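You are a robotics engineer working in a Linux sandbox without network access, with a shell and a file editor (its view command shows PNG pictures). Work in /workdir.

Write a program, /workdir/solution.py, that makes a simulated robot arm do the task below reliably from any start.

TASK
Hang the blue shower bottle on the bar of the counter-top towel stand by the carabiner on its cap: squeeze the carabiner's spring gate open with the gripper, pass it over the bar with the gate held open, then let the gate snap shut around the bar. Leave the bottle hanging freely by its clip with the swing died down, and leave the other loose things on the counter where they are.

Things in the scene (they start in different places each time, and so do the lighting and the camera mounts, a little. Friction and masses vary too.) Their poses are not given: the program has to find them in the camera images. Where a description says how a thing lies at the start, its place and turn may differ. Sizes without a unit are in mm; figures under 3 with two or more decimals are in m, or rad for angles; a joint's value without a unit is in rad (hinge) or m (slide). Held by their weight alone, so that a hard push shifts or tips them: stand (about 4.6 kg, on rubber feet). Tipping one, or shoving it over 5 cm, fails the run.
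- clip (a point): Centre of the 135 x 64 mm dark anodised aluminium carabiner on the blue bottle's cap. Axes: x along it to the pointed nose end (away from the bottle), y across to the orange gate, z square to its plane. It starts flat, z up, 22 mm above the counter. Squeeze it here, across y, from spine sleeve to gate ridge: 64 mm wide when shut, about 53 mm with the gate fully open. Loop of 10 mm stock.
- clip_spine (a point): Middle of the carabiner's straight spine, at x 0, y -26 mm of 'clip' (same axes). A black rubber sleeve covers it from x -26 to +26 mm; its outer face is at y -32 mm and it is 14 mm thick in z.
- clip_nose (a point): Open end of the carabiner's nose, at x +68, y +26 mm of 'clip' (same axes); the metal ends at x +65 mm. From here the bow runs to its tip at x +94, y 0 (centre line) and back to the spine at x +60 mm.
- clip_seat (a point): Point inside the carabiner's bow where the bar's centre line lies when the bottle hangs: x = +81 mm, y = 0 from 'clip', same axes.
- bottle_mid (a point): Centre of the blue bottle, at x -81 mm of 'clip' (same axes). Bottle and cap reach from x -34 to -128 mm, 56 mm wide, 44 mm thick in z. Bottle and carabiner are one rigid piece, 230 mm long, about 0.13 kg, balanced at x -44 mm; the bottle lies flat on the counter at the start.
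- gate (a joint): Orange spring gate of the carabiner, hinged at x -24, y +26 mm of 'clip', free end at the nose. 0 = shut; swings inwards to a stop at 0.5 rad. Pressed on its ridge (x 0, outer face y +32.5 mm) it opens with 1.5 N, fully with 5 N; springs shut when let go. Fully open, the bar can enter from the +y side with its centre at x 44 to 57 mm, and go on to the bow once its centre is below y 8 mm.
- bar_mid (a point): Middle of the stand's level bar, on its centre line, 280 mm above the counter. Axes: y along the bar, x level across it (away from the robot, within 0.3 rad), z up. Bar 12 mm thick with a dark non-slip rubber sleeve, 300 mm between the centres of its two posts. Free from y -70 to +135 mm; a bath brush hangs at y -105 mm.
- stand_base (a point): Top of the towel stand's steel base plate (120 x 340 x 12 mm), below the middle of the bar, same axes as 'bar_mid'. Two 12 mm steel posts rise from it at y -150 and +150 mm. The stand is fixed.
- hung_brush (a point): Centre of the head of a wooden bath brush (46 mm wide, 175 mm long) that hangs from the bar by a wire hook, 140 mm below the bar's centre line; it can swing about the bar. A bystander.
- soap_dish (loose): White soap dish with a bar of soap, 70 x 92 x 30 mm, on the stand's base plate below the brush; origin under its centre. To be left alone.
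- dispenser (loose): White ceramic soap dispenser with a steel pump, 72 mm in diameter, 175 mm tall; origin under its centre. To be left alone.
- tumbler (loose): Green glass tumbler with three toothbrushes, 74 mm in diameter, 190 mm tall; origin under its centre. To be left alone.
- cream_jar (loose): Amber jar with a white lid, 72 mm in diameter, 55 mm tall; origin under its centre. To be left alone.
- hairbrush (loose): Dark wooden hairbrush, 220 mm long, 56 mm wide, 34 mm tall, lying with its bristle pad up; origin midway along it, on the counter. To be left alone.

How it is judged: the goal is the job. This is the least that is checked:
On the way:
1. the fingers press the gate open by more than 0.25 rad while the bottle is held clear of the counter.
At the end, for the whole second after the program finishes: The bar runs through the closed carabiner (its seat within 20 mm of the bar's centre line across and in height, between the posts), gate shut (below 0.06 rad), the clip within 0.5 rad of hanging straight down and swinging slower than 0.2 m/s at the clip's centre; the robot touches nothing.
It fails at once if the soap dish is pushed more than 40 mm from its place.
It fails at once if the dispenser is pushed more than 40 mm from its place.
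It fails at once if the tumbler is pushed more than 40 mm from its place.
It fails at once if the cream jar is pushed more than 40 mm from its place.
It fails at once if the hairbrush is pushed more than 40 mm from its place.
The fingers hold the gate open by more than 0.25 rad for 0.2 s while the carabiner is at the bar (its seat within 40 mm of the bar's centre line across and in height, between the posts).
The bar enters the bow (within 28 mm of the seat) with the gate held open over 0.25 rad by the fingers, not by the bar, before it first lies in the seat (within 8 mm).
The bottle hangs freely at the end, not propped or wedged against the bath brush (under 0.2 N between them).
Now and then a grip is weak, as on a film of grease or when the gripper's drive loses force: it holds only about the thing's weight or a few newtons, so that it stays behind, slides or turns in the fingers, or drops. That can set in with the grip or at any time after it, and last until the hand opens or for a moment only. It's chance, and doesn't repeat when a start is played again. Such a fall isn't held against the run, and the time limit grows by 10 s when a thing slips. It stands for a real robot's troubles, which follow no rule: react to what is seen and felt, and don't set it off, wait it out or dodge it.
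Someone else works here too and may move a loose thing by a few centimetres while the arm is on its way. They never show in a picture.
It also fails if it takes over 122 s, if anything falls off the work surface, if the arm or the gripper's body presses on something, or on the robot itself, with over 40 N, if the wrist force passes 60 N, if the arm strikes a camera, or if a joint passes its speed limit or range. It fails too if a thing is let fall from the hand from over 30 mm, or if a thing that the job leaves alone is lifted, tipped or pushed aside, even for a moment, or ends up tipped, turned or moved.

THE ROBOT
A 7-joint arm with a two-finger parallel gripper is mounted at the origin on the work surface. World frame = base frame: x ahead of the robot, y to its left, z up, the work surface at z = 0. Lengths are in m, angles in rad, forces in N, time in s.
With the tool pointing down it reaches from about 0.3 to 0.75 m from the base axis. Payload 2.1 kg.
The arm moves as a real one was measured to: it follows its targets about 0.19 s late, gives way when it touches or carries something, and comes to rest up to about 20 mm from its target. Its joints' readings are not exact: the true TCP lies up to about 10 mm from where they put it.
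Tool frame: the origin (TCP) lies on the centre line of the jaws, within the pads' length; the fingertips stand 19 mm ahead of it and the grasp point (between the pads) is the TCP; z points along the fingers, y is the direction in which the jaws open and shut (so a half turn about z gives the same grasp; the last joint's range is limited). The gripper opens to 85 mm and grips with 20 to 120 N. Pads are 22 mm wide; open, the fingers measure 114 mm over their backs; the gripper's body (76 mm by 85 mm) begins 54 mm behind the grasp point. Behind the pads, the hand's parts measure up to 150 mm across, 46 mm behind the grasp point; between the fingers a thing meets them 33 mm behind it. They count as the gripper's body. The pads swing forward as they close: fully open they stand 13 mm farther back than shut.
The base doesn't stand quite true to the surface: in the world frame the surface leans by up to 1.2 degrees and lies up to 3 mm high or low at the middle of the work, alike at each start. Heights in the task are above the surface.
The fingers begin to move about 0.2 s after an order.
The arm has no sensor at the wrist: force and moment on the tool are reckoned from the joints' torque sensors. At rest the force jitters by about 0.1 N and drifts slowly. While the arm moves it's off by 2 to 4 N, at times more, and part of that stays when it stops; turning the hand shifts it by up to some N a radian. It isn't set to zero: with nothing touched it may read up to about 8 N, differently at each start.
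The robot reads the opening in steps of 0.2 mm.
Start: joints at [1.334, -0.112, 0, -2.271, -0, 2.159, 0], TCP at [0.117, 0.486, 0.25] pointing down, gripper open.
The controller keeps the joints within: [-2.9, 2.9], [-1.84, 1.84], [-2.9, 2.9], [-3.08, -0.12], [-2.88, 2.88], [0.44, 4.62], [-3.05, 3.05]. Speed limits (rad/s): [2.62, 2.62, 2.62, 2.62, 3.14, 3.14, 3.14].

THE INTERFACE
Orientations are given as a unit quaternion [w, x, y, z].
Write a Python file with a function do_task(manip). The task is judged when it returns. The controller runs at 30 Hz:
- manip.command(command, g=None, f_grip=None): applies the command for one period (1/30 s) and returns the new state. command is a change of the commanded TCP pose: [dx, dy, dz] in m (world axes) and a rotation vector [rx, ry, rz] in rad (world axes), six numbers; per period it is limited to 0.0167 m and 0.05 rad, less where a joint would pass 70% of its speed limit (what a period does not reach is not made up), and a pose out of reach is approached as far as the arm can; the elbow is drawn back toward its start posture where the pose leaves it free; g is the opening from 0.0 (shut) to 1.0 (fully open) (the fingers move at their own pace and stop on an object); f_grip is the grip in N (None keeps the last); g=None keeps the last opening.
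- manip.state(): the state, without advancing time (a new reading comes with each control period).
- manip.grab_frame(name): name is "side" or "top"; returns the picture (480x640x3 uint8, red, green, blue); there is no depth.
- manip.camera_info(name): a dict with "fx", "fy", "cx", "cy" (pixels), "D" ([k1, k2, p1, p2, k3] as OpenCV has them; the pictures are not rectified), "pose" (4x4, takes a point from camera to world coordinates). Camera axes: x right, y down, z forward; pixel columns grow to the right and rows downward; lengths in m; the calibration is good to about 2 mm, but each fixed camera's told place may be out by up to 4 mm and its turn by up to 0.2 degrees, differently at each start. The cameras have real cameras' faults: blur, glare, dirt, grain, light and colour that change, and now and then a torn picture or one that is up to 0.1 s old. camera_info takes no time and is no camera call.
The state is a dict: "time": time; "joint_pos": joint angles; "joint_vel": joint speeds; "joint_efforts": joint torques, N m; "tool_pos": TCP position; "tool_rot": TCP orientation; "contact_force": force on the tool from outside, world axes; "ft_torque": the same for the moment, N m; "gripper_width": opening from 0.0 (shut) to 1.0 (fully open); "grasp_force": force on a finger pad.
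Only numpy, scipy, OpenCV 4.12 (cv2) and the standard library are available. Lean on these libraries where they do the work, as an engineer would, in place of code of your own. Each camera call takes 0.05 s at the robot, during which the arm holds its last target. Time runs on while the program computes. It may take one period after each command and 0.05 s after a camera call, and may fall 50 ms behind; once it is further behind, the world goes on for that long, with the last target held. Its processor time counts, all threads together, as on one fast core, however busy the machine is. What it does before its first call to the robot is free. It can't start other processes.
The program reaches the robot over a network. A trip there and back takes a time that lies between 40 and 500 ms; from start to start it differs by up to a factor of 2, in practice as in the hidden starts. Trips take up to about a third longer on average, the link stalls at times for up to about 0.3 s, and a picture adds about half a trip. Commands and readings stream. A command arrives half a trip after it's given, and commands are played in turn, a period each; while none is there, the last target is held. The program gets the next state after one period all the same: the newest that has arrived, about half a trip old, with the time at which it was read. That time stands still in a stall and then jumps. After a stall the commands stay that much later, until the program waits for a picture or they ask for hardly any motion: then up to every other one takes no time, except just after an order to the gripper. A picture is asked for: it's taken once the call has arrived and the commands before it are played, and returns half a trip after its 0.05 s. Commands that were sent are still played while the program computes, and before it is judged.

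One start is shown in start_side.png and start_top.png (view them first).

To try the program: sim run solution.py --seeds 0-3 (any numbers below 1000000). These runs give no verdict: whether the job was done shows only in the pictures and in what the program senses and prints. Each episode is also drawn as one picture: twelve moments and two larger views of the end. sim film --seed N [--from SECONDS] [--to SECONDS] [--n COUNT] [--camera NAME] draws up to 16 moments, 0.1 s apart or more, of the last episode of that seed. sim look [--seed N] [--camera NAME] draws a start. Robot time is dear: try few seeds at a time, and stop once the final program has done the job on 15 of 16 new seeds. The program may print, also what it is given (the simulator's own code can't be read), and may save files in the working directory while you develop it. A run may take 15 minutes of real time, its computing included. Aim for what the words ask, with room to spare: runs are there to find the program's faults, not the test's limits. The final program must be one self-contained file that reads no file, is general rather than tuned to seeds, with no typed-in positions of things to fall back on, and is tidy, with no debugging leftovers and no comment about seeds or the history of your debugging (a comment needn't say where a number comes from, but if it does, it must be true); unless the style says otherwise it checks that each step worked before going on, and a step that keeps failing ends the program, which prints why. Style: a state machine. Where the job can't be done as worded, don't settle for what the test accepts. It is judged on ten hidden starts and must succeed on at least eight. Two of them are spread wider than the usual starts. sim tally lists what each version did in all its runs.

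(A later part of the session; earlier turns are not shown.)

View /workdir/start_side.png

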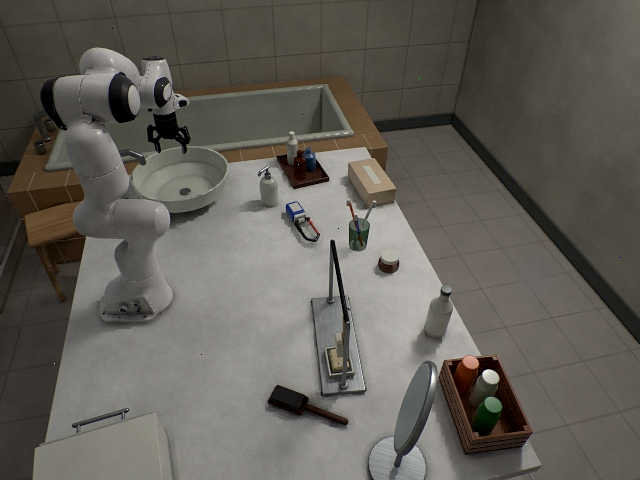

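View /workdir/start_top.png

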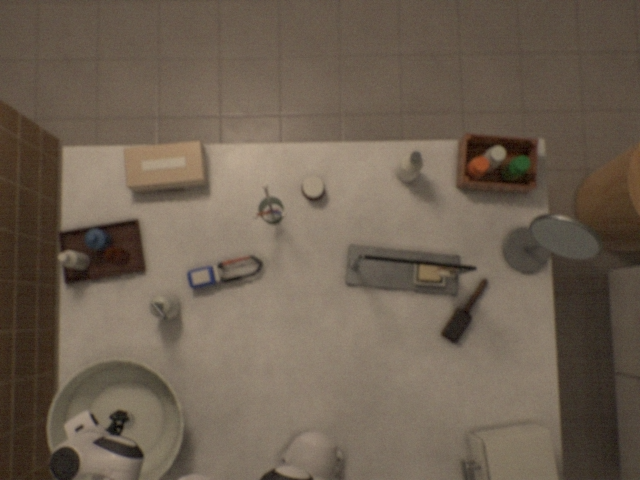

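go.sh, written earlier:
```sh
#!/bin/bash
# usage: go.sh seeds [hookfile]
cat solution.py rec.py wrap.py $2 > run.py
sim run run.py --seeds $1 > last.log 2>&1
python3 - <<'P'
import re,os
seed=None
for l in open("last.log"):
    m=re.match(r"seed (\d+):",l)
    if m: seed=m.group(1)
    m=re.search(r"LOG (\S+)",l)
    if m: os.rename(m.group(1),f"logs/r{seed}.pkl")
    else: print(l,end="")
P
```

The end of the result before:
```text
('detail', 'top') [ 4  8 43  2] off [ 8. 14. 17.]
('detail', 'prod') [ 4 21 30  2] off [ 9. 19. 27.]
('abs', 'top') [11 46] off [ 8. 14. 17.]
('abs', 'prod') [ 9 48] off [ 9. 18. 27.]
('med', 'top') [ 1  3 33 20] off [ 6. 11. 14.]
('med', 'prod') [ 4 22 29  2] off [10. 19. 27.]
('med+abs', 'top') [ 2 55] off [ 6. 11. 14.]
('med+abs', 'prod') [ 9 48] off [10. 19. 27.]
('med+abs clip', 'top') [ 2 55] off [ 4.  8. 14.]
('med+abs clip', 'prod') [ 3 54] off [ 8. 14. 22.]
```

```bash
cd /workdir && export OMP_NUM_THREADS=1 OPENBLAS_NUM_THREADS=1 && python3 - <<'E'
s=open("/workdir/solution.py").read()
a=s.index("    side, top = (cv2.GaussianBlur(view.on_plane(detail"); b=s.index("    steps = np.arange(-4, 5) * .004")
s=s[:a]+'''    blobs = []
    for view, count in zip(views, (2, 3)):
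        blue = view.image[..., BLUE]
        blue = np.minimum(detail(blue, 6), blue + .03).clip(.04, .2) - .04
        blue = cv2.GaussianBlur(view.on_plane(blue, raised(COUNTER, .03), xs, ys), (0, 0), 8)
        peaks = np.argwhere(blue == cv2.dilate(blue, np.ones((15, 15))))
        blobs += [pose(pos=(xs[i], ys[j], 0)) for j, i in peaks[np.argsort(-blue[tuple(peaks.T)])[:count]]]
'''+s[b:]
open("/workdir/solution.py","w").write(s)
E
sed -i 's/^cues=.*/cues={"new":lambda b:np.minimum(detail(b,6),b+.03).clip(.04,.2)-.04}/; s/("prod",t\*(s+.01))/("side",s)/' t_blob.py; python3 t_blob.py
cat > t_up2.py <<'E'
from dev import *
src=open("solution.py").read(); a=src.index("def find_uprights"); b=src.index("    places, scores = []",a)
exec(src[a:b].replace("find_uprights","maps")+"    return locals()\n")
T=pickle.load(open("logs/truth.pkl","rb")); out={}
for i,(S,B,P) in T.items():
    D=pickle.load(open(f"data/{i}.pkl","rb")); V=side,top=[View(Camera(c,D[c+"_info"]),D[c][0]) for c in("side","top")]
    hid=placed(S,STAND[2:]+BRUSH); e=norm(spot_bottle(V,hid)[:3,3]-B[:3,3]); side.camera.pose=P
    M=maps(V,hid+placed(B,bottle_parts())); xs,ys=M["xs"],M["ys"]
    line=f"{i} {e*1e3:.0f}"
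    for cue in (M["dispenser"],M["tumbler"]):
        m=cv2.GaussianBlur(M["round_thing"]+cue,(0,0),.8); line+=" |"
        for _ in range(3):
            _,v,_,(a,b)=cv2.minMaxLoc(m); line+=f" {v:4.1f}({xs[a]:.2f},{ys[b]:.2f})"; m[np.hypot(xs-xs[a],ys[:,None]-ys[b])<.07]=-10
    print(line)
E
python3 t_up2.py | tail -32
```

```text
('new', 'top') [11 46] off [ 7. 11. 17.]
('new', 'side') [ 3 53  1] off [19. 32. 37.]
27 4 | 17.2(0.51,0.43) 13.1(0.85,-0.32) 11.8(0.26,0.42) | 15.5(0.76,0.14) 11.1(0.66,0.55) 10.0(0.51,0.43)
103 4 | 17.6(0.55,0.47) 11.9(0.26,0.67) 11.2(0.58,-0.55) | 14.3(0.76,0.14) 11.1(0.55,0.47) 10.7(0.65,0.64)
200 3 | 18.4(0.67,0.42) 12.3(0.85,-0.32) 11.9(0.48,0.14) | 12.9(0.79,0.12) 12.7(0.64,0.63) 10.4(0.76,0.52)
201 2 | 19.8(0.48,0.48) 13.6(0.68,0.54) 13.3(0.48,-0.22) | 18.7(0.78,0.06) 10.9(0.48,0.46) 10.7(0.66,0.56)
202 2 | 15.2(0.50,0.45) 14.3(0.46,-0.26) 13.3(0.85,-0.32) | 15.6(0.74,0.10) 14.2(0.47,-0.26) 12.1(0.66,0.64)
203 5 | 18.4(0.51,0.43) 12.9(0.54,-0.26) 12.4(0.77,-0.06) | 18.4(0.79,0.09) 12.0(0.65,0.65) 12.0(0.51,0.43)
204 3 | 17.6(0.42,0.47) 13.5(0.84,-0.32) 12.1(0.49,0.12) | 15.1(0.75,0.09) 13.7(0.50,-0.26) 10.0(0.84,-0.33)
205 1 | 18.2(0.53,0.47) 14.8(0.85,-0.31) 12.9(0.77,0.16) | 16.5(0.76,0.16) 10.8(0.85,-0.32) 10.4(0.47,-0.14)
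206 2 | 17.8(0.48,0.47) 12.2(0.76,-0.05) 11.6(0.85,-0.31) | 18.5(0.80,0.06) 10.6(0.66,0.63) 10.4(0.66,0.55)
207 2 | 14.9(0.46,0.41) 13.7(0.84,-0.31) 12.7(0.40,0.07) | 12.9(0.75,0.07) 11.8(0.65,0.54)  9.7(0.65,0.64)
208 8 | 18.8(0.48,0.48) 15.4(0.85,-0.31) 13.5(0.80,0.04) | 15.5(0.80,0.02) 11.5(0.66,0.55) 11.2(0.66,0.62)
209 3 | 18.7(0.51,0.42) 13.3(0.84,-0.33) 10.7(0.80,-0.27) | 14.7(0.78,0.04) 13.4(0.54,0.05) 11.1(0.51,0.42)
210 2 | 18.5(0.52,0.44) 13.4(0.85,-0.32) 11.8(0.25,0.40) | 16.0(0.72,0.10) 12.4(0.66,0.54) 11.2(0.52,0.43)
211 5 | 20.7(0.50,0.43) 12.3(0.85,-0.30) 11.7(0.76,-0.07) | 17.7(0.80,0.18) 12.8(0.50,0.43) 11.8(0.66,0.62)
212 4 | 20.1(0.48,0.41) 13.2(0.75,-0.15) 13.2(0.85,-0.32) | 16.8(0.77,0.09) 15.3(0.48,0.37) 11.6(0.65,0.61)
213 1 | 17.8(0.45,0.43) 14.4(0.73,0.18) 13.0(0.85,-0.31) | 16.3(0.72,0.16) 11.1(0.65,0.65)  9.5(0.65,0.56)
214 6 | 15.9(0.84,-0.31) 15.8(0.49,0.50) 12.1(0.60,-0.56) | 19.3(0.79,0.10) 10.7(0.64,0.61) 10.2(0.78,-0.10)
215 3 | 18.2(0.48,0.43) 13.7(0.79,0.14) 13.3(0.84,-0.32) | 16.7(0.79,0.14) 12.3(0.48,0.44) 12.1(0.84,-0.32)
216 6 | 20.0(0.48,0.47) 13.8(0.78,0.14) 13.3(0.85,-0.32) | 16.5(0.77,0.13) 15.0(0.47,0.42) 13.7(0.68,-0.29)
217 4 | 17.7(0.51,0.39) 14.2(0.77,-0.06) 12.4(0.66,0.55) | 15.9(0.78,0.06) 11.2(0.66,0.64)  9.9(0.76,-0.11)
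218 6 | 14.8(0.51,0.43) 13.5(0.84,-0.33) 13.1(0.56,-0.36) | 14.3(0.79,0.08) 12.0(0.75,-0.14)  9.3(0.84,-0.33)
219 5 | 20.0(0.54,0.40) 14.1(0.85,-0.30) 11.9(0.85,-0.53) | 19.7(0.72,0.08) 13.0(0.64,0.64) 12.3(0.54,0.40)
220 5 | 20.3(0.49,0.46) 16.3(0.85,-0.30) 14.3(0.52,-0.59) | 19.7(0.78,0.12) 13.6(0.49,0.46) 13.5(0.65,0.64)
221 3 | 15.0(0.44,0.43) 15.0(0.44,-0.31) 13.5(0.85,-0.32) | 18.7(0.78,0.07) 15.4(0.44,-0.32) 11.4(0.66,0.64)
222 1 | 16.6(0.48,0.42) 13.0(0.84,-0.32) 10.6(0.85,-0.54) | 18.0(0.75,0.15) 13.6(0.41,0.13) 11.3(0.65,0.55)
223 1 | 17.3(0.50,0.43) 12.1(0.85,-0.31) 11.6(0.48,0.35) | 19.0(0.80,0.12) 12.2(0.66,0.62) 11.7(0.50,0.43)
224 1 | 17.2(0.49,0.40) 13.0(0.84,-0.32) 11.0(0.27,0.45) | 12.3(0.66,0.56) 12.0(0.76,0.13) 10.2(0.84,-0.32)
225 1 | 16.8(0.46,0.42) 13.7(0.45,-0.13) 12.5(0.84,-0.32) | 15.2(0.76,0.12) 13.5(0.45,-0.13) 12.5(0.81,-0.38)
226 8 | 19.0(0.44,0.48) 16.8(0.85,-0.31) 13.3(0.66,0.55) | 18.9(0.82,0.06) 11.3(0.44,0.50) 10.8(0.66,0.55)
227 3 | 18.5(0.51,0.42) 15.9(0.85,-0.31) 11.9(0.85,-0.53) | 17.5(0.76,0.07) 12.0(0.65,0.56) 10.9(0.85,-0.32)
228 2 | 15.4(0.47,0.45) 14.6(0.85,-0.30) 12.4(0.60,-0.56) | 19.1(0.78,0.15) 12.7(0.65,0.63) 11.7(0.66,0.55)
229 2 | 18.0(0.44,0.50) 13.0(0.85,-0.31) 12.7(0.60,0.03) | 18.3(0.78,0.05) 12.5(0.65,0.64) 12.0(0.44,0.50)
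```

```bash
cd /workdir && export OMP_NUM_THREADS=1 OPENBLAS_NUM_THREADS=1 && python3 - <<'E'
s=open("/workdir/solution.py").read()
def rep(a,b,n=1):
    global s
    assert s.count(a)==n,(a,s.count(a)); s=s.replace(a,b)
rep('''def find_uprights(views, hidden):
    """Where the tall loose things stand: the dispenser, the tumbler, and a look-alike of the dispenser."""
    side, top = views
''','''def find_uprights(views, clip, hidden):
    """Where the tall loose things stand: the dispenser, the tumbler, and a close look-alike of each."""
    side, top = views
    hidden = hidden + placed(clip, bottle_parts())
''')
a=s.index("    places, scores = [], []"); b=s.index("# ---------------------------------------------------------------- planning")
s=s[:a]+'''
    def rule_out(x, y, reach):
        round_thing[np.hypot(xs - x, ys[:, None] - y) < reach] = -10

    for x, y, _ in apply(clip, np.linspace((-.11, 0, 0), (.08, 0, 0), 8)):
        rule_out(x, y, .06)
    places, scores = [], []
    for cue in (dispenser, tumbler) * 2:
        _, score, _, (i, j) = cv2.minMaxLoc(soft(round_thing + cue, .8))
        if len(scores) < 2 or score > scores[-2] - 2.2:
            places.append((xs[i], ys[j], 0))
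            rule_out(xs[i], ys[j], .07)
        scores.append(score)
    return apply(COUNTER, places)


'''+s[b:]
rep("find_uprights(views, self.stand_parts() + bottle)","find_uprights(views, self.clip, self.stand_parts())")
open("/workdir/solution.py","w").write(s)
E
sed -i 's/spot_bottle(\[top\],hid)/spot_bottle(V,hid)/; s/find_uprights(V,hid+placed(B,bottle_parts()))/find_uprights(V,B,hid)/' t_survey.py; python3 t_survey.py "[*range(18),*range(20,28),103,*range(200,230)]" | sed 's/scores \[[^]]*\]//' | awk '{print}' | cut -c1-230; cat > t_clutter.py <<'E'
from dev import *
T=pickle.load(open("logs/truth.pkl","rb")); out=[]
xs,ys=np.arange(.25,.85,.004),np.arange(-.55,.55,.004)
for i in (103,208,219,225,227,207,5,17,200,23,26,13):
    S,B,P=T[i]; D=pickle.load(open(f"data/{i}.pkl","rb")); top=View(Camera("top",D["top_info"]),D["top"][0])
    bd=np.where(top.camera.mask(placed(B,bottle_parts()),grow=4)[...,None],cv2.blur(top.image,(61,61)),top.image)
    L=top.image[...,LIGHT]; e=np.abs(detail(cv2.GaussianBlur(L,(0,0),.8),3)); e[top.camera.mask(placed(B,bottle_parts()),grow=7)]=0
    m=top.on_plane(e,raised(COUNTER,.02),xs,ys); im=np.dstack([m/.06*255]*3).clip(0,255); im[m>.02]*=(.3,.3,1); im[...,2][m>.02]=255
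    out.append(cv2.resize(np.uint8(im.transpose(1,0,2)[::-1,::-1]),None,fx=1.6,fy=1.6))
sheet(out,4)
E
python3 t_clutter.py
```

View /workdir/pics/z.png

```text
0 bottle 0.88 both 0.86  stand 0.75 [ 0.402 -0.195] [0.605 0.282] [5.5 1.3 2.7] [ 1.  -0.7 -0.4] [0.51 0.46 0.79 0.11] room 1.07 0
1 bottle 0.91 both 0.88  stand 0.69 [0.598 0.132] [ 0.566 -0.204] [ 1.9 -2.6 -2.3] [0.2 0.1 0.2] [0.5  0.49 0.76 0.07] room 1.09 0
2 bottle 0.85 both 0.82  stand 0.75 [0.566 0.2  ] [ 0.622 -0.15 ] [-1.4 -1.  -1.4] [ 0.4 -0.2 -0.1] [0.52 0.43 0.77 0.09] room 0.93 0
3 bottle 0.79 both 0.67  stand 0.74 [ 0.556 -0.155] [0.457 0.188] [1.5 0.3 0.7] [ 0.7 -0.4 -0.2] [0.54 0.43 0.76 0.11] room 1.09 0
4 bottle 0.80 both 0.67  stand 0.75 [0.592 0.238] [ 0.527 -0.242] [ 0.5 -0.4 -0.3] [-0.2 -0.2 -0.2] [0.52 0.47 0.76 0.08] room 1.09 0
5 bottle 0.92 both 0.82  stand 0.69 [0.513 0.267] [ 0.456 -0.104] [-0.8  0.  -0.2] [ 0.6 -0.4 -0.2] [0.47 0.5  0.77 0.07] room 0.94 0
6 bottle 0.87 both 0.82  stand 0.74 [ 0.463 -0.169] [0.582 0.231] [-2.3  1.8  1.3] [ 0.8 -0.2 -0. ] [0.52 0.46 0.74 0.14] room 0.76 0
7 bottle 0.88 both 0.82  stand 0.73 [ 0.457 -0.074] [0.623 0.139] [-1.5 -1.2 -1.6] [ 0.9 -0.3 -0. ] [ 0.46  0.44  0.82  0.12  0.85 -0.31] room 0.79 0
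8 bottle 0.81 both 0.86  stand 0.84 [0.453 0.348] [ 0.526 -0.143] [ 3.5 -1.4 -0.6] [0.1 0.5 0.5] [0.59 0.37 0.78 0.14] room 1.09 0
9 bottle 0.82 both 0.81  stand 0.80 [ 0.463 -0.047] [0.636 0.079] [-1.6 -4.8 -5.4] [ 0.8 -0.1  0.1] [0.53 0.47 0.8  0.06] room 0.68 0
10 bottle 0.93 both 0.88  stand 0.73 [0.537 0.14 ] [ 0.447 -0.344] [-2.8 -0.5 -1.2] [ 0.4 -0.1 -0. ] [0.51 0.43 0.8  0.03] room 1.09 0
11 bottle 0.91 both 0.83  stand 0.76 [0.47 0.29] [ 0.481 -0.224] [-1.5  2.9  2.7] [ 0.5 -0.7 -0.6] [0.34 0.4  0.78 0.14] room 0.58 -0.2
12 bottle 0.90 both 0.84  stand 0.73 [0.559 0.284] [ 0.558 -0.27 ] [ 0.4 -3.  -3. ] [-0.3 -1.  -1.1] [0.38 0.57 0.79 0.07] room 0.92 0
13 bottle 0.89 both 0.79  stand 0.62 [ 0.456 -0.258] [0.607 0.148] [-0.4 -3.3 -3.6] [ 0.5 -0.1  0. ] [0.5  0.42 0.76 0.09 0.66 0.6 ] room 0.83 0.15
14 bottle 0.90 both 0.85  stand 0.80 [ 0.616 -0.137] [0.53  0.226] [2.3 0.2 0.8] [ 1.1 -0.3  0. ] [0.49 0.42 0.78 0.16] room 1.09 0
15 bottle 0.88 both 0.85  stand 0.84 [0.522 0.155] [ 0.445 -0.274] [ 2.5 -0.2  0.5] [ 0.2 -0.1 -0. ] [ 0.48  0.38  0.75  0.07  0.85 -0.31] room 0.96 0
16 bottle 0.87 both 0.88  stand 0.72 [ 0.635 -0.141] [0.451 0.294] [-0.2 -0.  -0.1] [0.4 0.4 0.5] [0.5  0.45 0.76 0.09 0.65 0.63] room 0.99 0
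17 bottle 0.90 both 0.79  stand 0.77 [0.529 0.134] [ 0.519 -0.158] [3.5 1.7 2.7] [ 0.3 -0.5 -0.4] [ 0.52  0.43  0.78  0.12  0.85 -0.31] room 1.09 0
20 bottle 0.91 both 0.87  stand 0.64 [ 0.461 -0.238] [0.559 0.244] [0.8 0.3 0.5] [0.9 0.3 0.5] [0.47 0.44 0.79 0.06] room 1.07 0
21 bottle 0.88 both 0.76  stand 0.78 [0.512 0.246] [ 0.524 -0.177] [ 5.5 -3.4 -2.1] [-0.1 -0.1 -0.2] [0.44 0.48 0.78 0.12] room 1.09 0
22 bottle 0.87 both 0.86  stand 0.74 [ 0.458 -0.228] [0.564 0.049] [-1.  -1.2 -1.6] [1.1 0.4 0.8] [0.5  0.4  0.76 0.1 ] room 1.07 0
23 bottle 0.87 both 0.83  stand 0.81 [0.641 0.192] [ 0.477 -0.252] [ 1.2 -2.7 -2.5] [ 0.2 -1.1 -1.1] [0.49 0.4  0.76 0.13] room 0.52 -0.2
24 bottle 0.84 both 0.72  stand 0.71 [ 0.463 -0.275] [0.481 0.242] [6.  0.5 1.9] [0.9 0.3 0.5] [0.48 0.46 0.79 0.12] room 1.07 0
25 bottle 0.85 both 0.81  stand 0.79 [0.483 0.16 ] [ 0.521 -0.366] [-1.9  2.7  2.3] [0.5 0.3 0.5] [ 0.85 -0.32  0.76  0.04  0.55  0.38] room 1.09 0
26 bottle 0.91 both 0.88  stand 0.73 [0.491 0.201] [ 0.586 -0.076] [0.6 2.  2.2] [ 0.5 -0.9 -0.8] [0.48 0.44 0.8  0.07] room 0.70 0.3
27 bottle 0.90 both 0.86  stand 0.76 [ 0.602 -0.221] [0.58 0.13] [-0.6 -2.5 -2.9] [ 0.8 -1.3 -1.2] [0.51 0.43 0.76 0.14] room 1.09 0
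103 bottle 0.88 both 0.76  stand 0.71 [ 0.471 -0.315] [0.565 0.103] [-0.7 -3.1 -3.6] [ 1.5 -1.2 -0.9] [0.55 0.47 0.76 0.14] room 1.07 0
200 bottle 0.90 both 0.77  stand 0.70 [0.522 0.289] [ 0.59  -0.146] [-3.9  3.   2.2] [ 0.3 -0.2 -0.2] [0.67 0.42 0.79 0.12 0.64 0.63] room 1.09 0
201 bottle 0.91 both 0.88  stand 0.77 [0.611 0.122] [ 0.497 -0.149] [-1.1  1.5  1.3] [0.2 0.4 0.5] [0.48 0.48 0.78 0.06] room 1.09 0
202 bottle 0.86 both 0.79  stand 0.75 [0.471 0.198] [ 0.523 -0.152] [-2.6  1.   0.3] [0.1 0.5 0.5] [ 0.5   0.45  0.74  0.1   0.85 -0.32] room 1.09 0
203 bottle 0.89 both 0.78  stand 0.72 [0.645 0.135] [ 0.543 -0.198] [2.5 1.1 1.8] [0.3 0.9 1. ] [0.51 0.43 0.79 0.09] room 1.09 0
204 bottle 0.91 both 0.81  stand 0.74 [0.494 0.246] [ 0.613 -0.187] [-1.7 -0.8 -1.3] [0.8 0.2 0.4] [0.42 0.47 0.75 0.09] room 1.09 0
205 bottle 0.87 both 0.85  stand 0.71 [0.628 0.075] [ 0.573 -0.193] [ 1.  -0.2  0.1] [ 0.3 -0.   0. ] [0.53 0.47 0.76 0.16] room 1.09 0
206 bottle 0.90 both 0.80  stand 0.66 [0.638 0.274] [ 0.553 -0.333] [1.8 0.3 0.8] [-0.5  1.4  1.3] [0.48 0.47 0.8  0.06] room 0.58 -0.2
207 bottle 0.88 both 0.71  stand 0.79 [0.498 0.129] [ 0.503 -0.16 ] [-1.1  1.   0.8] [ 1.  -0.9 -0.7] [ 0.46  0.41  0.75  0.07  0.84 -0.31  0.65  0.54] room 1.09 0
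208 bottle 0.80 both 0.85  stand 0.82 [0.647 0.228] [ 0.593 -0.169] [-1.   3.2  3.1] [-0.1 -0.2 -0.3] [0.48 0.48 0.8  0.02] room 0.89 0
209 bottle 0.89 both 0.83  stand 0.80 [ 0.541 -0.208] [0.577 0.163] [-3.9  1.3  0.3] [ 0.9 -0.   0.2] [0.51 0.42 0.78 0.04] room 1.09 0
210 bottle 0.88 both 0.85  stand 0.69 [ 0.542 -0.287] [0.465 0.213] [-6.7 -0.2 -1.9] [ 0.6 -0.1  0. ] [0.52 0.44 0.72 0.1 ] room 0.92 0
211 bottle 0.87 both 0.80  stand 0.69 [0.659 0.166] [ 0.575 -0.04 ] [-1.5  3.2  3. ] [ 0.2 -0.6 -0.5] [0.5  0.43 0.8  0.18] room 1.09 0
212 bottle 0.86 both 0.75  stand 0.75 [ 0.404 -0.336] [0.518 0.146] [ 2.  -1.2 -0.8] [0.9 0.6 0.8] [0.48 0.41 0.77 0.09] room 1.07 0
213 bottle 0.76 both 0.67  stand 0.72 [ 0.56  -0.082] [0.572 0.274] [3.3 0.9 1.8] [ 1.4 -0.9 -0.6] [0.45 0.43 0.72 0.16] room 1.09 0
214 bottle 0.90 both 0.81  stand 0.76 [0.549 0.261] [ 0.496 -0.203] [-4.8  2.1  0.8] [ 0.9 -0.5 -0.2] [ 0.84 -0.31  0.79  0.1   0.49  0.5 ] room 1.09 0
215 bottle 0.91 both 0.79  stand 0.80 [0.643 0.166] [ 0.575 -0.326] [-2.8  2.4  1.7] [ 0.4 -0.7 -0.6] [0.48 0.43 0.79 0.14] room 1.09 0
216 bottle 0.89 both 0.79  stand 0.78 [0.547 0.16 ] [ 0.627 -0.172] [3.6 0.2 1.1] [0.1 0.2 0.2] [0.48 0.47 0.77 0.13] room 1.09 0
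217 bottle 0.89 both 0.85  stand 0.83 [0.64  0.174] [ 0.533 -0.099] [ 3.9 -1.5 -0.7] [-1.1  0.4  0.2] [0.51 0.39 0.78 0.06] room 0.93 0
218 bottle 0.91 both 0.83  stand 0.78 [0.564 0.194] [ 0.588 -0.28 ] [-5.5 -1.  -2.4] [0.9 0.7 1. ] [ 0.51  0.43  0.79  0.08  0.84 -0.33] room 1.09 0
219 bottle 0.92 both 0.85  stand 0.78 [ 0.504 -0.217] [0.604 0.115] [1.3 2.3 2.8] [ 1.1 -0.   0.3] [0.54 0.4  0.72 0.08] room 0.04 0
220 bottle 0.87 both 0.84  stand 0.74 [ 0.423 -0.244] [0.477 0.11 ] [ 4.3 -1.   0.2] [ 1.2 -0.9 -0.6] [0.49 0.46 0.78 0.12] room 1.07 0
221 bottle 0.90 both 0.84  stand 0.71 [0.449 0.176] [ 0.457 -0.19 ] [1.8 2.5 2.9] [ 1.6 -0.4  0. ] [ 0.44  0.43  0.78  0.07  0.85 -0.32] room 1.09 0
222 bottle 0.79 both 0.83  stand 0.71 [ 0.464 -0.351] [0.439 0.245] [1.9 0.2 0.6] [ 0.9 -0.6 -0.4] [0.48 0.42 0.75 0.15] room 1.07 0
223 bottle 0.84 both 0.80  stand 0.76 [ 0.452 -0.109] [0.467 0.29 ] [ 1.3 -1.3 -1. ] [1.  0.  0.3] [0.5  0.43 0.8  0.12] room 0.87 0
224 bottle 0.89 both 0.80  stand 0.78 [ 0.664 -0.115] [0.617 0.169] [ 0.3 -1.6 -1.7] [ 1.5 -0.7 -0.4] [0.49 0.4  0.66 0.56 0.76 0.13] room 0.67 0
225 bottle 0.91 both 0.76  stand 0.80 [0.494 0.148] [ 0.556 -0.067] [1.1 0.2 0.5] [ 0.9 -0.7 -0.5] [0.46 0.42 0.76 0.12] room -0.25 -0.4
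226 bottle 0.88 both 0.84  stand 0.81 [0.648 0.203] [ 0.564 -0.271] [-3.4 -3.2 -4. ] [0.5 1.3 1.4] [ 0.44  0.48  0.82  0.06  0.85 -0.31] room 1.09 0
227 bottle 0.89 both 0.85  stand 0.78 [ 0.564 -0.283] [0.653 0.108] [ 3.6 -0.3  0.6] [ 0.9 -0.3 -0.1] [0.51 0.42 0.76 0.07] room -0.12 0
228 bottle 0.86 both 0.75  stand 0.80 [0.459 0.072] [ 0.448 -0.283] [ 2.5 -0.1  0.6] [ 0.9 -0.6 -0.4] [ 0.47  0.45  0.78  0.15  0.85 -0.3 ] room 1.09 0
229 bottle 0.89 both 0.86  stand 0.78 [ 0.563 -0.192] [0.557 0.146] [ 3.1 -0.3  0.5] [ 0.5 -0.3 -0.1] [0.44 0.5  0.78 0.05] room 1.09 0
```

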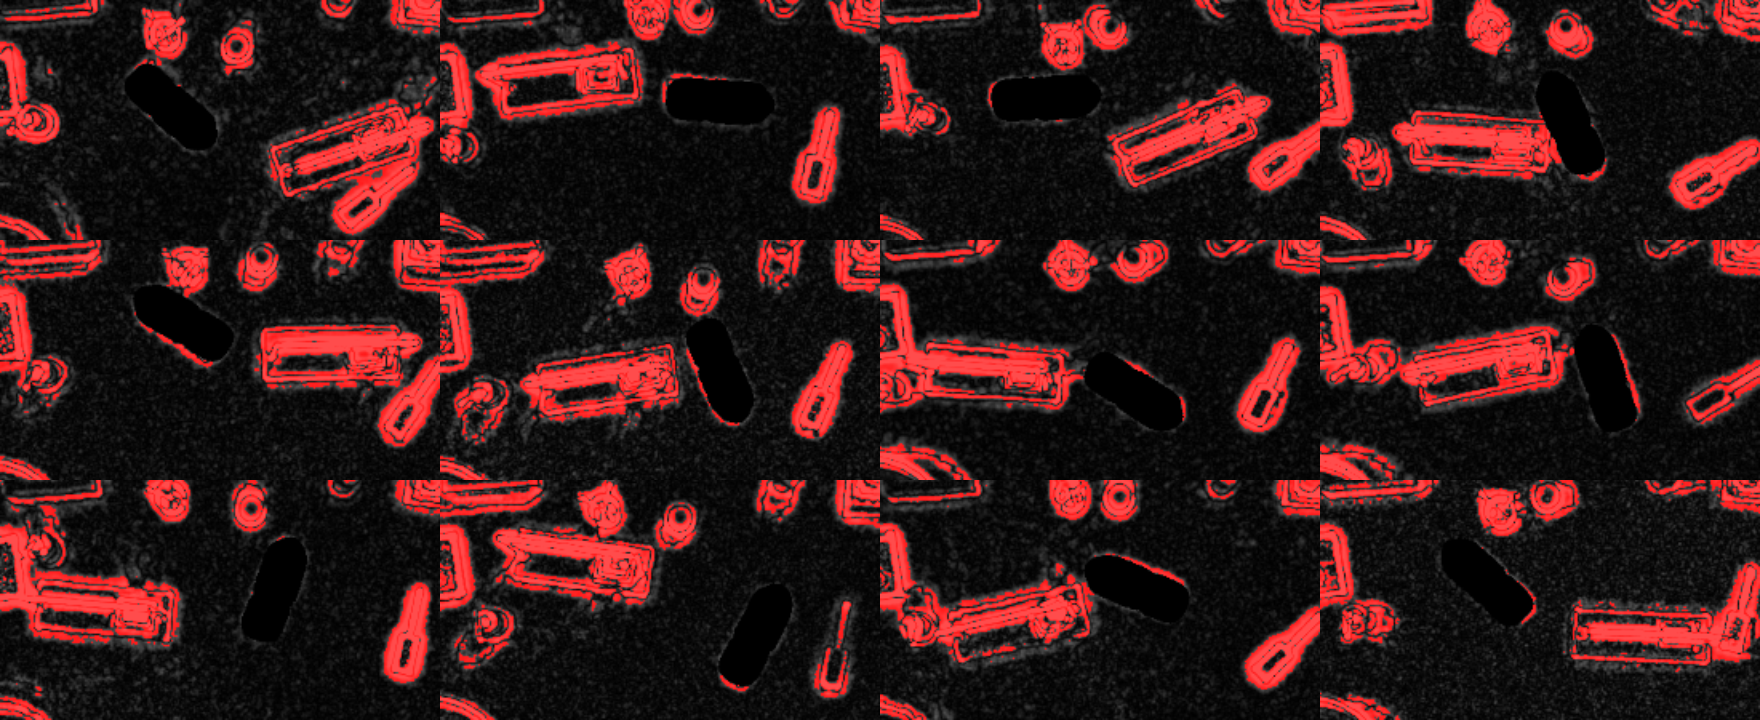

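```bash
cd /workdir && export OMP_NUM_THREADS=1 OPENBLAS_NUM_THREADS=1 && cp solution.py sol_v62.py && python3 - <<'E'
s=open("/workdir/solution.py").read()
def rep(a,b,n=1):
    global s
    assert s.count(a)==n,(a,s.count(a)); s=s.replace(a,b)
rep('''        poses = clip @ motion(grid(steps, steps, [0], [0], [0], np.linspace(-swing, swing, 13)))
''','''        level = pose(COUNTER[:3, :3], clip[:3, 3])
        moves = motion(grid(steps, steps, [0], [0], [0], np.linspace(-swing, swing, 13)))
        poses = level @ moves @ inv(level) @ clip
''')
rep('''# ---------------------------------------------------------------- planning
''','''def find_bare_spots(top, clip):
    """Poses near its own in which the bottle would lie on bare counter, and the gap around each."""
    xs, ys = np.arange(.1, .9, .004), np.arange(-.7, .7, .004)
    edges = np.abs(detail(cv2.GaussianBlur(top.image[..., LIGHT], (0, 0), .8), 3))
    edges[top.camera.mask(placed(clip, bottle_parts()), grow=10)] = 0
    bare = top.on_plane(edges, raised(COUNTER, CLIP_HEIGHT), xs, ys) < .022
    distance = .004 * cv2.distanceTransform(np.uint8(bare), cv2.DIST_L2, 5)
    steps = np.arange(-5, 6) * .04
    spots = clip @ motion(grid(steps, steps, [0], [0], [0], np.arange(8) * np.pi / 4))
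    x, y, _ = apply(spots, np.linspace((-.11, 0, 0), (.07, 0, 0), 7)).T
    gaps = map_coordinates(distance, [(y - ys[0]) / .004, (x - xs[0]) / .004], order=1).min(0)
    usable = (gaps > .06) & (np.abs(norm(spots[:, :2, 3], axis=1) - .52) < .14)
    return spots[usable], gaps[usable]


# ---------------------------------------------------------------- planning
''')
a=s.index("def plan_fetching"); b=s.index("# ---------------------------------------------------------------- moving")
s=s[:a]+'''@dataclass
class Errand:
    """A way to take the bottle by its body and lay it where its clip can be taken."""
    room: float
    grip: np.ndarray        # the clip's pose in the tool's frame
    release: np.ndarray     # the tool's pose at letting go
    lying: np.ndarray       # the clip's pose afterwards


def plan_errand(clip, spots, gaps, stand, obstacles):
    """A bottle on its narrow side is rolled past its balance, so that it falls flat when let go."""
    tools = spots @ inv(nominal_grip(0, False, False, OPEN))
    rooms = np.min([obstacles.room_at(tools @ half, OPEN)[0].clip(0, 2) for half in (np.eye(4), HALF_TURN)], 0)
    detours = norm(pose_error(spots, clip) * [1, 1, 0, 0, 0, .1], axis=1)
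    spots = spots[np.argsort(detours - .3 * rooms - 5 * gaps.clip(max=.12))[:4]]

    quarters = round(np.arctan2(clip[2, 1], clip[2, 2]) / (np.pi / 2))
    roll, on_side = quarters * np.pi / 2, quarters % 2
    over_body = motion([0, 0, 0, -roll, 0, 0]) @ pose(pos=(-.08, 0, .008 + .006 * on_side))
    options, tools = [], []
    for spot, lean, tilt, half, rolling in itertools.product(
            spots, (0,) if on_side else (0, -.3, .3), (0, -.3, .3, -.6, .6), (np.eye(4), HALF_TURN),
            (-1, 1) if on_side else (0,)):
        grip = inv(over_body @ pose(turn([lean, 0, 0]) @ turn([0, tilt, 0])) @ FACE_DOWN @ half)
        release = spot @ motion([0, 0, .005 + .013 * on_side, roll + .82 * rolling, 0, 0]) @ inv(grip)
        lying = spot @ motion([0, 0, 0, roll + np.pi / 2 * rolling, 0, 0])
        options.append((.1 * lying[2, 2] - .2 * abs(tilt) - .6 * abs(lean), grip, release, lying))
        tools += [raised(clip @ inv(grip), h) for h in (0, .06, .12)] + [release, backed_off(release)]
    rooms, q = obstacles.room_at(tools, OPEN)
    rooms, wrist = rooms.reshape(-1, 5).min(1), q[:, 6].reshape(-1, 5)
    wrist_travel = np.abs(wrist[:, 0]) + np.abs(wrist[:, 0] - wrist[:, 3])
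    best = np.argmax(rooms.clip(max=1) - .02 * wrist_travel + [option[0] for option in options])
    _, grip, release, lying = options[best]
    return Errand(min(rooms[best], plan_grasp(lying, stand, obstacles)[0]), grip, release, lying)


'''+s[b:]
rep('''        self.first_place = None             # the same at the start
''','')
rep('''        self.errand = None                  # where a fetched bottle is let go, and how it then lies
''','''        self.errand = None                  # set while the bottle is to be moved to a better spot
''')
rep('''        self.stand = self.obstacles = None
''','''        self.stand = self.obstacles = self.bare_spots = None
''')
a=s.index("        recovery = {"); b=s.index("        failures = Counter()")
s=s[:a]+'''        recovery = {self.survey: self.survey, self.approach: self.park, self.sight: self.search,
                    self.straddle: self.rise, self.feel_counter: self.rise, self.grasp: self.rise,
                    self.clasp_body: self.rise, self.move_aside: self.move_aside,
                    self.lift: self.put_down, self.carry: self.check_hold, self.aim: self.check_hold,
                    self.line_up: self.back_out, self.thread: self.back_out, self.confirm: self.back_out,
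                    self.lower: self.lower, self.release: self.release, self.watch: self.search,
                    self.back_out: self.confirm, self.put_down: self.put_down,
                    self.park: self.search, self.search: self.park}
'''+s[b:]
rep('''    def grasp_pose(self):
''','''    def grasp_pose(self):
        if self.errand:
            return self.clip @ inv(self.errand.grip)
''')
rep('''        self.first_place, bottle = self.clip, placed(self.clip, bottle_parts())
        self.obstacles = Obstacles(self.stand, find_uprights(views, self.clip, self.stand_parts()))
''','''        self.obstacles = Obstacles(self.stand, find_uprights(views, self.clip, self.stand_parts()))
        self.bare_spots = find_bare_spots(top, self.clip)
        bottle = placed(self.clip, bottle_parts())
''')
a=s.index("    def approach(self):"); b=s.index("        self.travel(raised(self.grasp_pose(), HOVER))")
s=s[:a]+'''    def approach(self):
        """Chooses the grasp and takes the open hand to just above it.

        A bottle that lies on its narrow side, or in a tight spot, is moved by its body first.
        """
        room, self.errand = -np.inf, None
        if abs(self.clip[2, 2]) > .7:
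            room, self.tilt, self.turned = plan_grasp(self.clip, self.stand, self.obstacles)
        if room < TIGHT and len(self.bare_spots[0]):
            errand = plan_errand(self.clip, *self.bare_spots, self.stand, self.obstacles)
            if errand.room > room + .25:
                room, self.errand = errand.room, errand
        if room < 0:
            raise Trouble("there is no room to take the bottle and hang it")
'''+s[b:]
rep("MAX_FAILURES = 4\n","TIGHT = .55\nMAX_FAILURES = 4\n")
rep('''        if rooms[1] < min(.5, rooms[0] - .2):''','''        if rooms[1] < min(TIGHT, rooms[0] - .2):''')
rep('''"""Lowers the open fingers either side of the clip."""''','''"""Lowers the open fingers either side of the clip, or of the body."""''')
rep('''        return self.feel_counter if self.felt_shift is None else self.grasp
''','''        if self.errand:
            return self.clasp_body
        return self.feel_counter if self.felt_shift is None else self.grasp

    def clasp_body(self):
        self.arm.settle(.004, .6, self.check_force)
        self.arm.move_fingers(0.0, LIGHT_GRIP)
        if not BODY_HELD[0] < self.arm.width < BODY_HELD[1]:
            raise Trouble("the fingers missed the bottle's body")
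        return self.move_aside

    def move_aside(self):
        """Takes the bottle to the better spot, sets it down until it touches, and lets it go."""
        arm, errand = self.arm, self.errand

        def check():
            if self.hand_empty():
                raise Trouble("the bottle has slipped out of the fingers", self.park)
            self.check_force(22)

        arm.glide([raised(arm.goal, .04)], .1, trim=False)
        self.travel(raised(errand.release, .03), [errand.grip], check)
        arm.zero_force()
        arm.glide([raised(errand.release, -.04)], .025, trim=False, check=lambda: arm.push[2] > arm.CONTACT)
        arm.move_fingers((arm.width + .016) / OPEN)
        arm.glide([backed_off(arm.goal)], .08, trim=False)
        arm.step(arm.goal, opening=1.0)
        self.clip = errand.lying
        return self.approach
''')
a=s.index("    def fetch(self):"); b=s.index("    def park(self):")
s=s[:a]+s[b:]
rep('''        if abs(clip[2, 2]) < .7:
            raise Trouble("the bottle lies on its narrow side", self.fetch)
''','')
rep('''confirm, lower, release, watch.  A bottle that slips is put down or looked for, and taken anew.
''','''confirm, lower, release, watch.  A bottle that lies badly is moved aside first; one that slips is
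put down or looked for, and taken anew.
''')
open("/workdir/solution.py","w").write(s)
w=open("wrap.py").read()
w=w.replace("survey fetch bring_back","survey clasp_body move_aside").replace('''spy("plan_fetching",lambda r:f"room {r[0]:.2f} up {r[3][2,2]:.1f} tool z {(j.clip@inv(r[1]))[:3,2]*100} -> {r[2][:3,2]*100}")''','''spy("plan_errand",lambda r:f"room {r.room:.2f} up {r.lying[2,2]:.1f} to {r.lying[:2,3]*1e3} tool z {(j.clip@inv(r.grip))[:3,2]*100} -> {r.release[:3,2]*100}")''')
open("wrap.py","w").write(w)
E
cat > t_err.py <<'E'
from dev import *
R=pickle.load(open("logs/scenes2.pkl","rb")); out=[]
for i,(S,B,U) in R.items():
    D=pickle.load(open(f"data/{i}.pkl","rb")); top=View(Camera("top",D["top_info"]),D["top"][0]); O=Obstacles(S,U)
    t=time.process_time(); sp=find_bare_spots(top,B); t1=time.process_time()-t; room=plan_grasp(B,S,O)[0]
    if room>.75: print(len(sp[0]),end=" "); continue
    t=time.process_time(); e=plan_errand(B,*sp,S,O); t=time.process_time()-t
    print("\n",i,f"room {room:.2f} errand {e.room:.2f} n {len(sp[0])} cpu {t1:.2f} {t:.2f}",(B@inv(e.grip))[:3,2],e.lying[:2,3])
    im=overlay(top.camera,D["top"][0],placed(e.lying,bottle_parts())+placed(B@inv(e.grip),hand_parts(OPEN)),1,330,np.array([.58,.03,.05])); cv2.putText(im,str(i),(3,14),0,.5,(0,0,255)); out.append(im)
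sheet(out,5)
E
python3 t_err.py
```

View /workdir/pics/z.png

```text
294 90 74 66 329 187 266 60 287 
 9 room 0.68 errand 0.47 n 61 cpu 0.00 0.22 [ 0.393 -0.045 -0.918] [0.598 0.254]
277 
 11 room 0.58 errand 0.58 n 408 cpu 0.00 0.88 [-0.016 -0.01  -1.   ] [ 0.426 -0.212]
219 314 110 198 250 77 289 249 216 
 23 room 0.52 errand 0.52 n 280 cpu 0.00 0.83 [-0.016 -0.01  -1.   ] [ 0.531 -0.235]
382 33 
 26 room 0.70 errand 1.09 n 165 cpu 0.01 0.25 [-0.016 -0.01  -1.   ] [ 0.466 -0.156]
178 367 412 256 93 277 168 53 
 206 room 0.58 errand 0.58 n 176 cpu 0.00 0.80 [-0.016 -0.01  -1.   ] [ 0.571 -0.28 ]
116 285 147 382 366 246 88 254 221 144 317 171 
 219 room 0.04 errand 1.05 n 250 cpu 0.01 0.88 [-0.016 -0.01  -1.   ] [0.482 0.148]
456 231 217 124 
 224 room 0.67 errand 0.58 n 211 cpu 0.00 0.27 [ 0.212 -0.197 -0.957] [0.505 0.159]

 225 room -0.25 errand 1.09 n 103 cpu 0.01 0.24 [ 0.255  0.109 -0.961] [ 0.568 -0.193]
116 
 227 room -0.12 errand 1.09 n 89 cpu 0.00 0.23 [-0.016 -0.01  -1.   ] [0.399 0.075]
125 288
```

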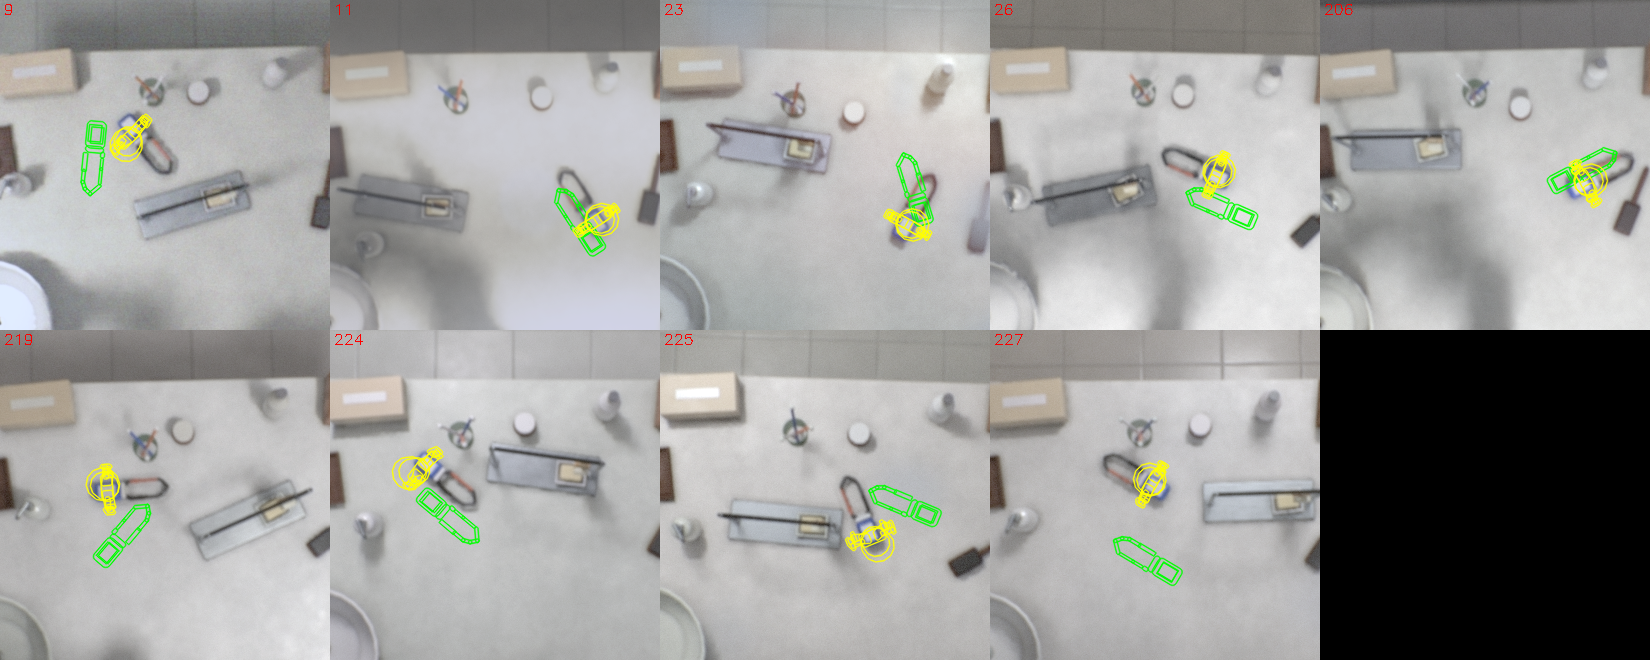

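```bash
cd /workdir && python3 - <<'E'
s=open("/workdir/solution.py").read()
a='''    rooms = np.min([obstacles.room_at(tools @ half, OPEN)[0].clip(0, 2) for half in (np.eye(4), HALF_TURN)], 0)
'''
assert a in s
s=s.replace(a,'''    rooms = np.maximum(*(obstacles.room_at(T, OPEN)[0].clip(0, 2) for T in (tools, tools @ HALF_TURN)))
''')
open("/workdir/solution.py","w").write(s)
E
./go.sh 103,219,225,227 | grep -v "survey\|feel\|fit_held"; sim tally | tail -3
```

```text
seed 103: ran (59.28 s, 4.87 s of it while the program computed)
  peaks (forces smoothed over 0.04 s; joint_speed as a share of its limit): {'wrist_N': 16.53, 'joint_speed': 0.26}; upsets: ['bottle was moved 18 mm at 7.5 s']
            fit_lying seen 0.88 at [564.8 102.9  20. ] up 1.00
            plan_grasp room 1.07 (0, True) stand [ 470.6 -315.3] 0.31
      8.2 approach  w 85.1 err 3 shift [0. 0. 0.] F 3.4
            fit_lying seen 0.73 at [567.4  87.6  20. ] up 1.00
     10.2 sight     w 85.1 err 8 shift [-0.5 12.9  0. ] F 2.0 tilt 0 lag 21
     14.0 straddle  w 85.1 err 29 shift [-0.5 12.9  0. ] F 2.4
     21.5 grasp     w 49.2 err 3 shift [ 0.4 16.9 -4. ] F 14.5
     25.2 lift      w 49.2 err 3 shift [ 0.4 16.9 -4. ] F 2.5
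     30.7 carry     w 49.2 err 9 shift [ 0.4 16.9 -4. ] F 3.8 (-1, -0.02, 0.65, 0.3, 0.15, False)
     32.6 aim       w 49.2 err 6 shift [-0.8 14.7 -8.1] F 0.8
     35.9 line_up   w 49.2 err 1 shift [-0.8 14.7 -8.1] F 2.1
     40.1 thread    w 49.2 err 5 shift [-0.8 14.7 -8.1] F 2.4 bar [62.  -3.9]
     42.0 confirm   w 49.2 err 1 shift [-0.5 15.  -7.4] F 1.2 bar [65.9 -0.6]
     48.8 lower     w 49.2 err 1 shift [-0.5 15.  -7.4] F 1.9 bar [74.8 -0.7]
     53.0 release   w 85.1 err 6 shift [-0.5 15.  -7.4] F 2.3
    The bottle hangs still on the bar.
     57.5 watch     w 85.1 err 2 shift [-0.5 15.  -7.4] F 2.2
seed 219: ran (73.86 s, 6.46 s of it while the program computed)
  peaks (forces smoothed over 0.04 s; joint_speed as a share of its limit): {'wrist_N': 9.86, 'joint_speed': 0.3}; upsets: ['bottle was moved 19 mm at 7.2 s']
            fit_lying seen 0.92 at [603.9 115.5  19.1] up 1.00
            plan_grasp room 0.04 (0, False) stand [ 504.  -217.4] 0.38
            plan_grasp room 1.05 (0, True) stand [ 504.  -217.4] 0.38
            plan_errand room 1.05 up 1.0 to [521.5 150.2] tool z [  -1.6   -1.  -100. ] -> [  -1.6   -1.  -100. ]
      7.9 approach  w 85.1 err 5 shift [0. 0. 0.] F 3.3
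            fit_lying seen 0.85 at [606.8 137.1  18.8] up 1.00
      9.3 sight     w 85.1 err 8 shift [-8.4  2.9 -0. ] F 2.6 tilt 0 lag 15
     13.3 straddle  w 85.1 err 16 shift [-8.4  2.9 -0. ] F 2.1
     15.0 clasp_body w 55.8 err 2 shift [-8.4  2.9 -0. ] F 13.4
     23.8 move_aside w 71.8 err 36 shift [-8.4  2.9 -0. ] F 15.7
            plan_grasp room 1.05 (0, True) stand [ 504.  -217.4] 0.38
     27.7 approach  w 85.1 err 5 shift [-8.4  2.9 -0. ] F 4.3
            fit_lying seen 0.82 at [522.3 149.6  20. ] up 1.00
     28.9 sight     w 85.1 err 5 shift [-7.8  2.2 -0. ] F 2.1 tilt 0 lag 15
     31.8 straddle  w 85.1 err 21 shift [-7.8  2.2 -0. ] F 2.9
     38.3 grasp     w 49.6 err 3 shift [-7.2  6.  -3.6] F 3.1
     41.2 lift      w 49.6 err 2 shift [-7.2  6.  -3.6] F 2.6
     47.2 carry     w 49.6 err 8 shift [-7.2  6.  -3.6] F 3.1 (-1, -0.02, 0.65, 0.45, 0.15, False)
     48.4 aim       w 49.6 err 6 shift [-7.4  4.9 -9. ] F 1.5
     53.5 line_up   w 49.6 err 3 shift [-7.4  4.9 -9. ] F 2.0
     57.5 thread    w 49.6 err 3 shift [-7.4  4.9 -9. ] F 2.2 bar [63.2 -1.5]
     58.7 confirm   w 49.6 err 0 shift [-7.3  4.  -7.3] F 2.1 bar [65.4 -3.2]
     65.3 lower     w 49.6 err 1 shift [-7.3  4.  -7.3] F 2.0 bar [74.9 -0.8]
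     69.0 release   w 85.1 err 2 shift [-7.3  4.  -7.3] F 3.1
    The bottle hangs still on the bar.
     72.2 watch     w 85.1 err 2 shift [-7.3  4.  -7.3] F 1.5
seed 225: ran (81.61 s, 5.53 s of it while the program computed)
  peaks (forces smoothed over 0.04 s; joint_speed as a share of its limit): {'wrist_N': 11.95, 'joint_speed': 0.43}; upsets: ['bottle was moved 20 mm at 7.9 s']
            fit_lying seen 0.92 at [556.5 -67.5  21.8] up 1.00
            plan_grasp room -0.25 (-0.4, False) stand [493.7 147.7] -0.06
            plan_grasp room 1.09 (0, False) stand [493.7 147.7] -0.06
            plan_errand room 1.09 up 1.0 to [ 567.9 -193.5] tool z [ 25.5  10.9 -96.1] -> [  9.2  26.6 -96. ]
      8.9 approach  w 85.1 err 8 shift [0. 0. 0.] F 2.9
            fit_lying seen 0.77 at [552.3 -84.9  22. ] up 1.00
     10.6 sight     w 85.1 err 8 shift [-0.8  3.5 -0. ] F 1.9 tilt -0.4 lag 19
     14.9 straddle  w 85.1 err 23 shift [-0.8  3.5 -0. ] F 2.0
     16.8 clasp_body w 56.0 err 3 shift [-0.8  3.5 -0. ] F 4.4
     26.4 move_aside w 72.0 err 52 shift [-0.8  3.5 -0. ] F 18.5
            plan_grasp room 1.09 (0, False) stand [493.7 147.7] -0.06
     30.0 approach  w 85.1 err 6 shift [-0.8  3.5 -0. ] F 5.4
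            fit_lying seen 0.78 at [ 573.9 -191.1   22.7] up 1.00
     31.5 sight     w 85.1 err 7 shift [-0.7  3.6 -0.1] F 3.4 tilt 0 lag 19
     34.7 straddle  w 85.1 err 28 shift [-0.7  3.6 -0.1] F 2.0
     41.8 grasp     w 49.4 err 3 shift [ 0.   6.1 -3.5] F 9.8
     45.2 lift      w 49.4 err 2 shift [ 0.   6.1 -3.5] F 2.7
     50.5 carry     w 49.4 err 5 shift [ 0.   6.1 -3.5] F 3.7 (1, -0.02, 0.65, 0.15, 0, False)
     52.2 aim       w 49.4 err 5 shift [-3.2  3.5 -4.5] F 3.3
     57.6 line_up   w 49.4 err 2 shift [-3.2  3.5 -4.5] F 2.7
     61.8 thread    w 49.4 err 9 shift [-3.2  3.5 -4.5] F 2.2 bar [59.7  6.4]
     63.4 confirm   w 49.4 err 2 shift [-2.9  3.1 -4.8] F 1.9 bar [63.5  1.3]
     71.5 lower     w 49.4 err 6 shift [-2.9  3.1 -4.8] F 3.0 bar [70.4 -0.4]
     75.7 release   w 85.1 err 6 shift [-2.9  3.1 -4.8] F 2.8
    The bottle hangs still on the bar.
     79.9 watch     w 85.1 err 3 shift [-2.9  3.1 -4.8] F 0.6
seed 227: ran (77.4 s, 5.33 s of it while the program computed)
  peaks (forces smoothed over 0.04 s; joint_speed as a share of its limit): {'wrist_N': 15.16, 'joint_speed': 0.34}; upsets: ['bottle was moved 24 mm at 8.5 s']
            fit_lying seen 0.89 at [652.8 108.2  18.5] up 1.00
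            plan_grasp room -0.12 (0, False) stand [ 564.  -283.3] 0.02
            plan_grasp room 1.09 (0, False) stand [ 564.  -283.3] 0.02
            plan_errand room 1.09 up 1.0 to [419.6 108.8] tool z [  -1.6   -1.  -100. ] -> [  -1.6   -1.  -100. ]
      9.1 approach  w 85.1 err 7 shift [0. 0. 0.] F 3.3
            fit_lying seen 0.86 at [629.7 116.   18.9] up 1.00
     10.4 sight     w 85.1 err 8 shift [-8.2  3.9 -0.1] F 1.0 tilt 0 lag 15
     14.5 straddle  w 85.1 err 20 shift [-8.2  3.9 -0.1] F 2.1
     16.2 clasp_body w 55.6 err 3 shift [-8.2  3.9 -0.1] F 3.0
     25.5 move_aside w 71.6 err 39 shift [-8.2  3.9 -0.1] F 17.0
            plan_grasp room 1.09 (0, False) stand [ 564.  -283.3] 0.02
     32.0 approach  w 85.1 err 2 shift [-8.2  3.9 -0.1] F 4.4
            fit_lying seen 0.89 at [419.4 107.1  22.3] up 1.00
     33.4 sight     w 85.1 err 3 shift [-7.8  4.4 -0.1] F 4.1 tilt 0 lag 15
     36.5 straddle  w 85.1 err 21 shift [-7.8  4.4 -0.1] F 2.7
     43.1 grasp     w 50.5 err 2 shift [-7.6  7.1 -2.6] F 9.0
     46.1 lift      w 50.5 err 2 shift [-7.6  7.1 -2.6] F 4.0
     50.7 carry     w 50.3 err 8 shift [-7.6  7.1 -2.6] F 3.2 (1, -0.02, 0.65, 0.15, 0, False)
     52.0 aim       w 50.3 err 6 shift [-5.9  4.4 -3.5] F 1.9
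     55.9 line_up   w 50.3 err 2 shift [-5.9  4.4 -3.5] F 2.4
     59.7 thread    w 50.3 err 3 shift [-5.9  4.4 -3.5] F 3.1 bar [64.4 -3.4]
     60.9 confirm   w 50.3 err 1 shift [-6.2  3.9 -3.6] F 3.0 bar [66.4  0.3]
     68.9 lower     w 50.3 err 3 shift [-6.2  3.9 -3.6] F 2.7 bar [76.2  2.4]
     72.6 release   w 85.1 err 9 shift [-6.2  3.9 -3.6] F 2.8
    The bottle hangs still on the bar.
     75.7 watch     w 85.1 err 9 shift [-6.2  3.9 -3.6] F 2.7
seed 103 drawn, picture: /workdir/pics/film_96_103.png
seed 219 drawn, picture: /workdir/pics/film_96_219.png
seed 225 drawn, picture: /workdir/pics/film_96_225.png
seed 227 drawn, picture: /workdir/pics/film_96_227.png
4 run
version 16, solution.py: 4 runs, on seeds 100-103; peak wrist force 15 N, highest fall 3 mm, largest shift of a thing to be left alone 0 mm
version 17, run.py: 4 runs, on seeds 103,219,225,227; peak wrist force 16 N, highest fall 2 mm, largest shift of a thing to be left alone 0 mm
The program as it stands hasn't run.
```

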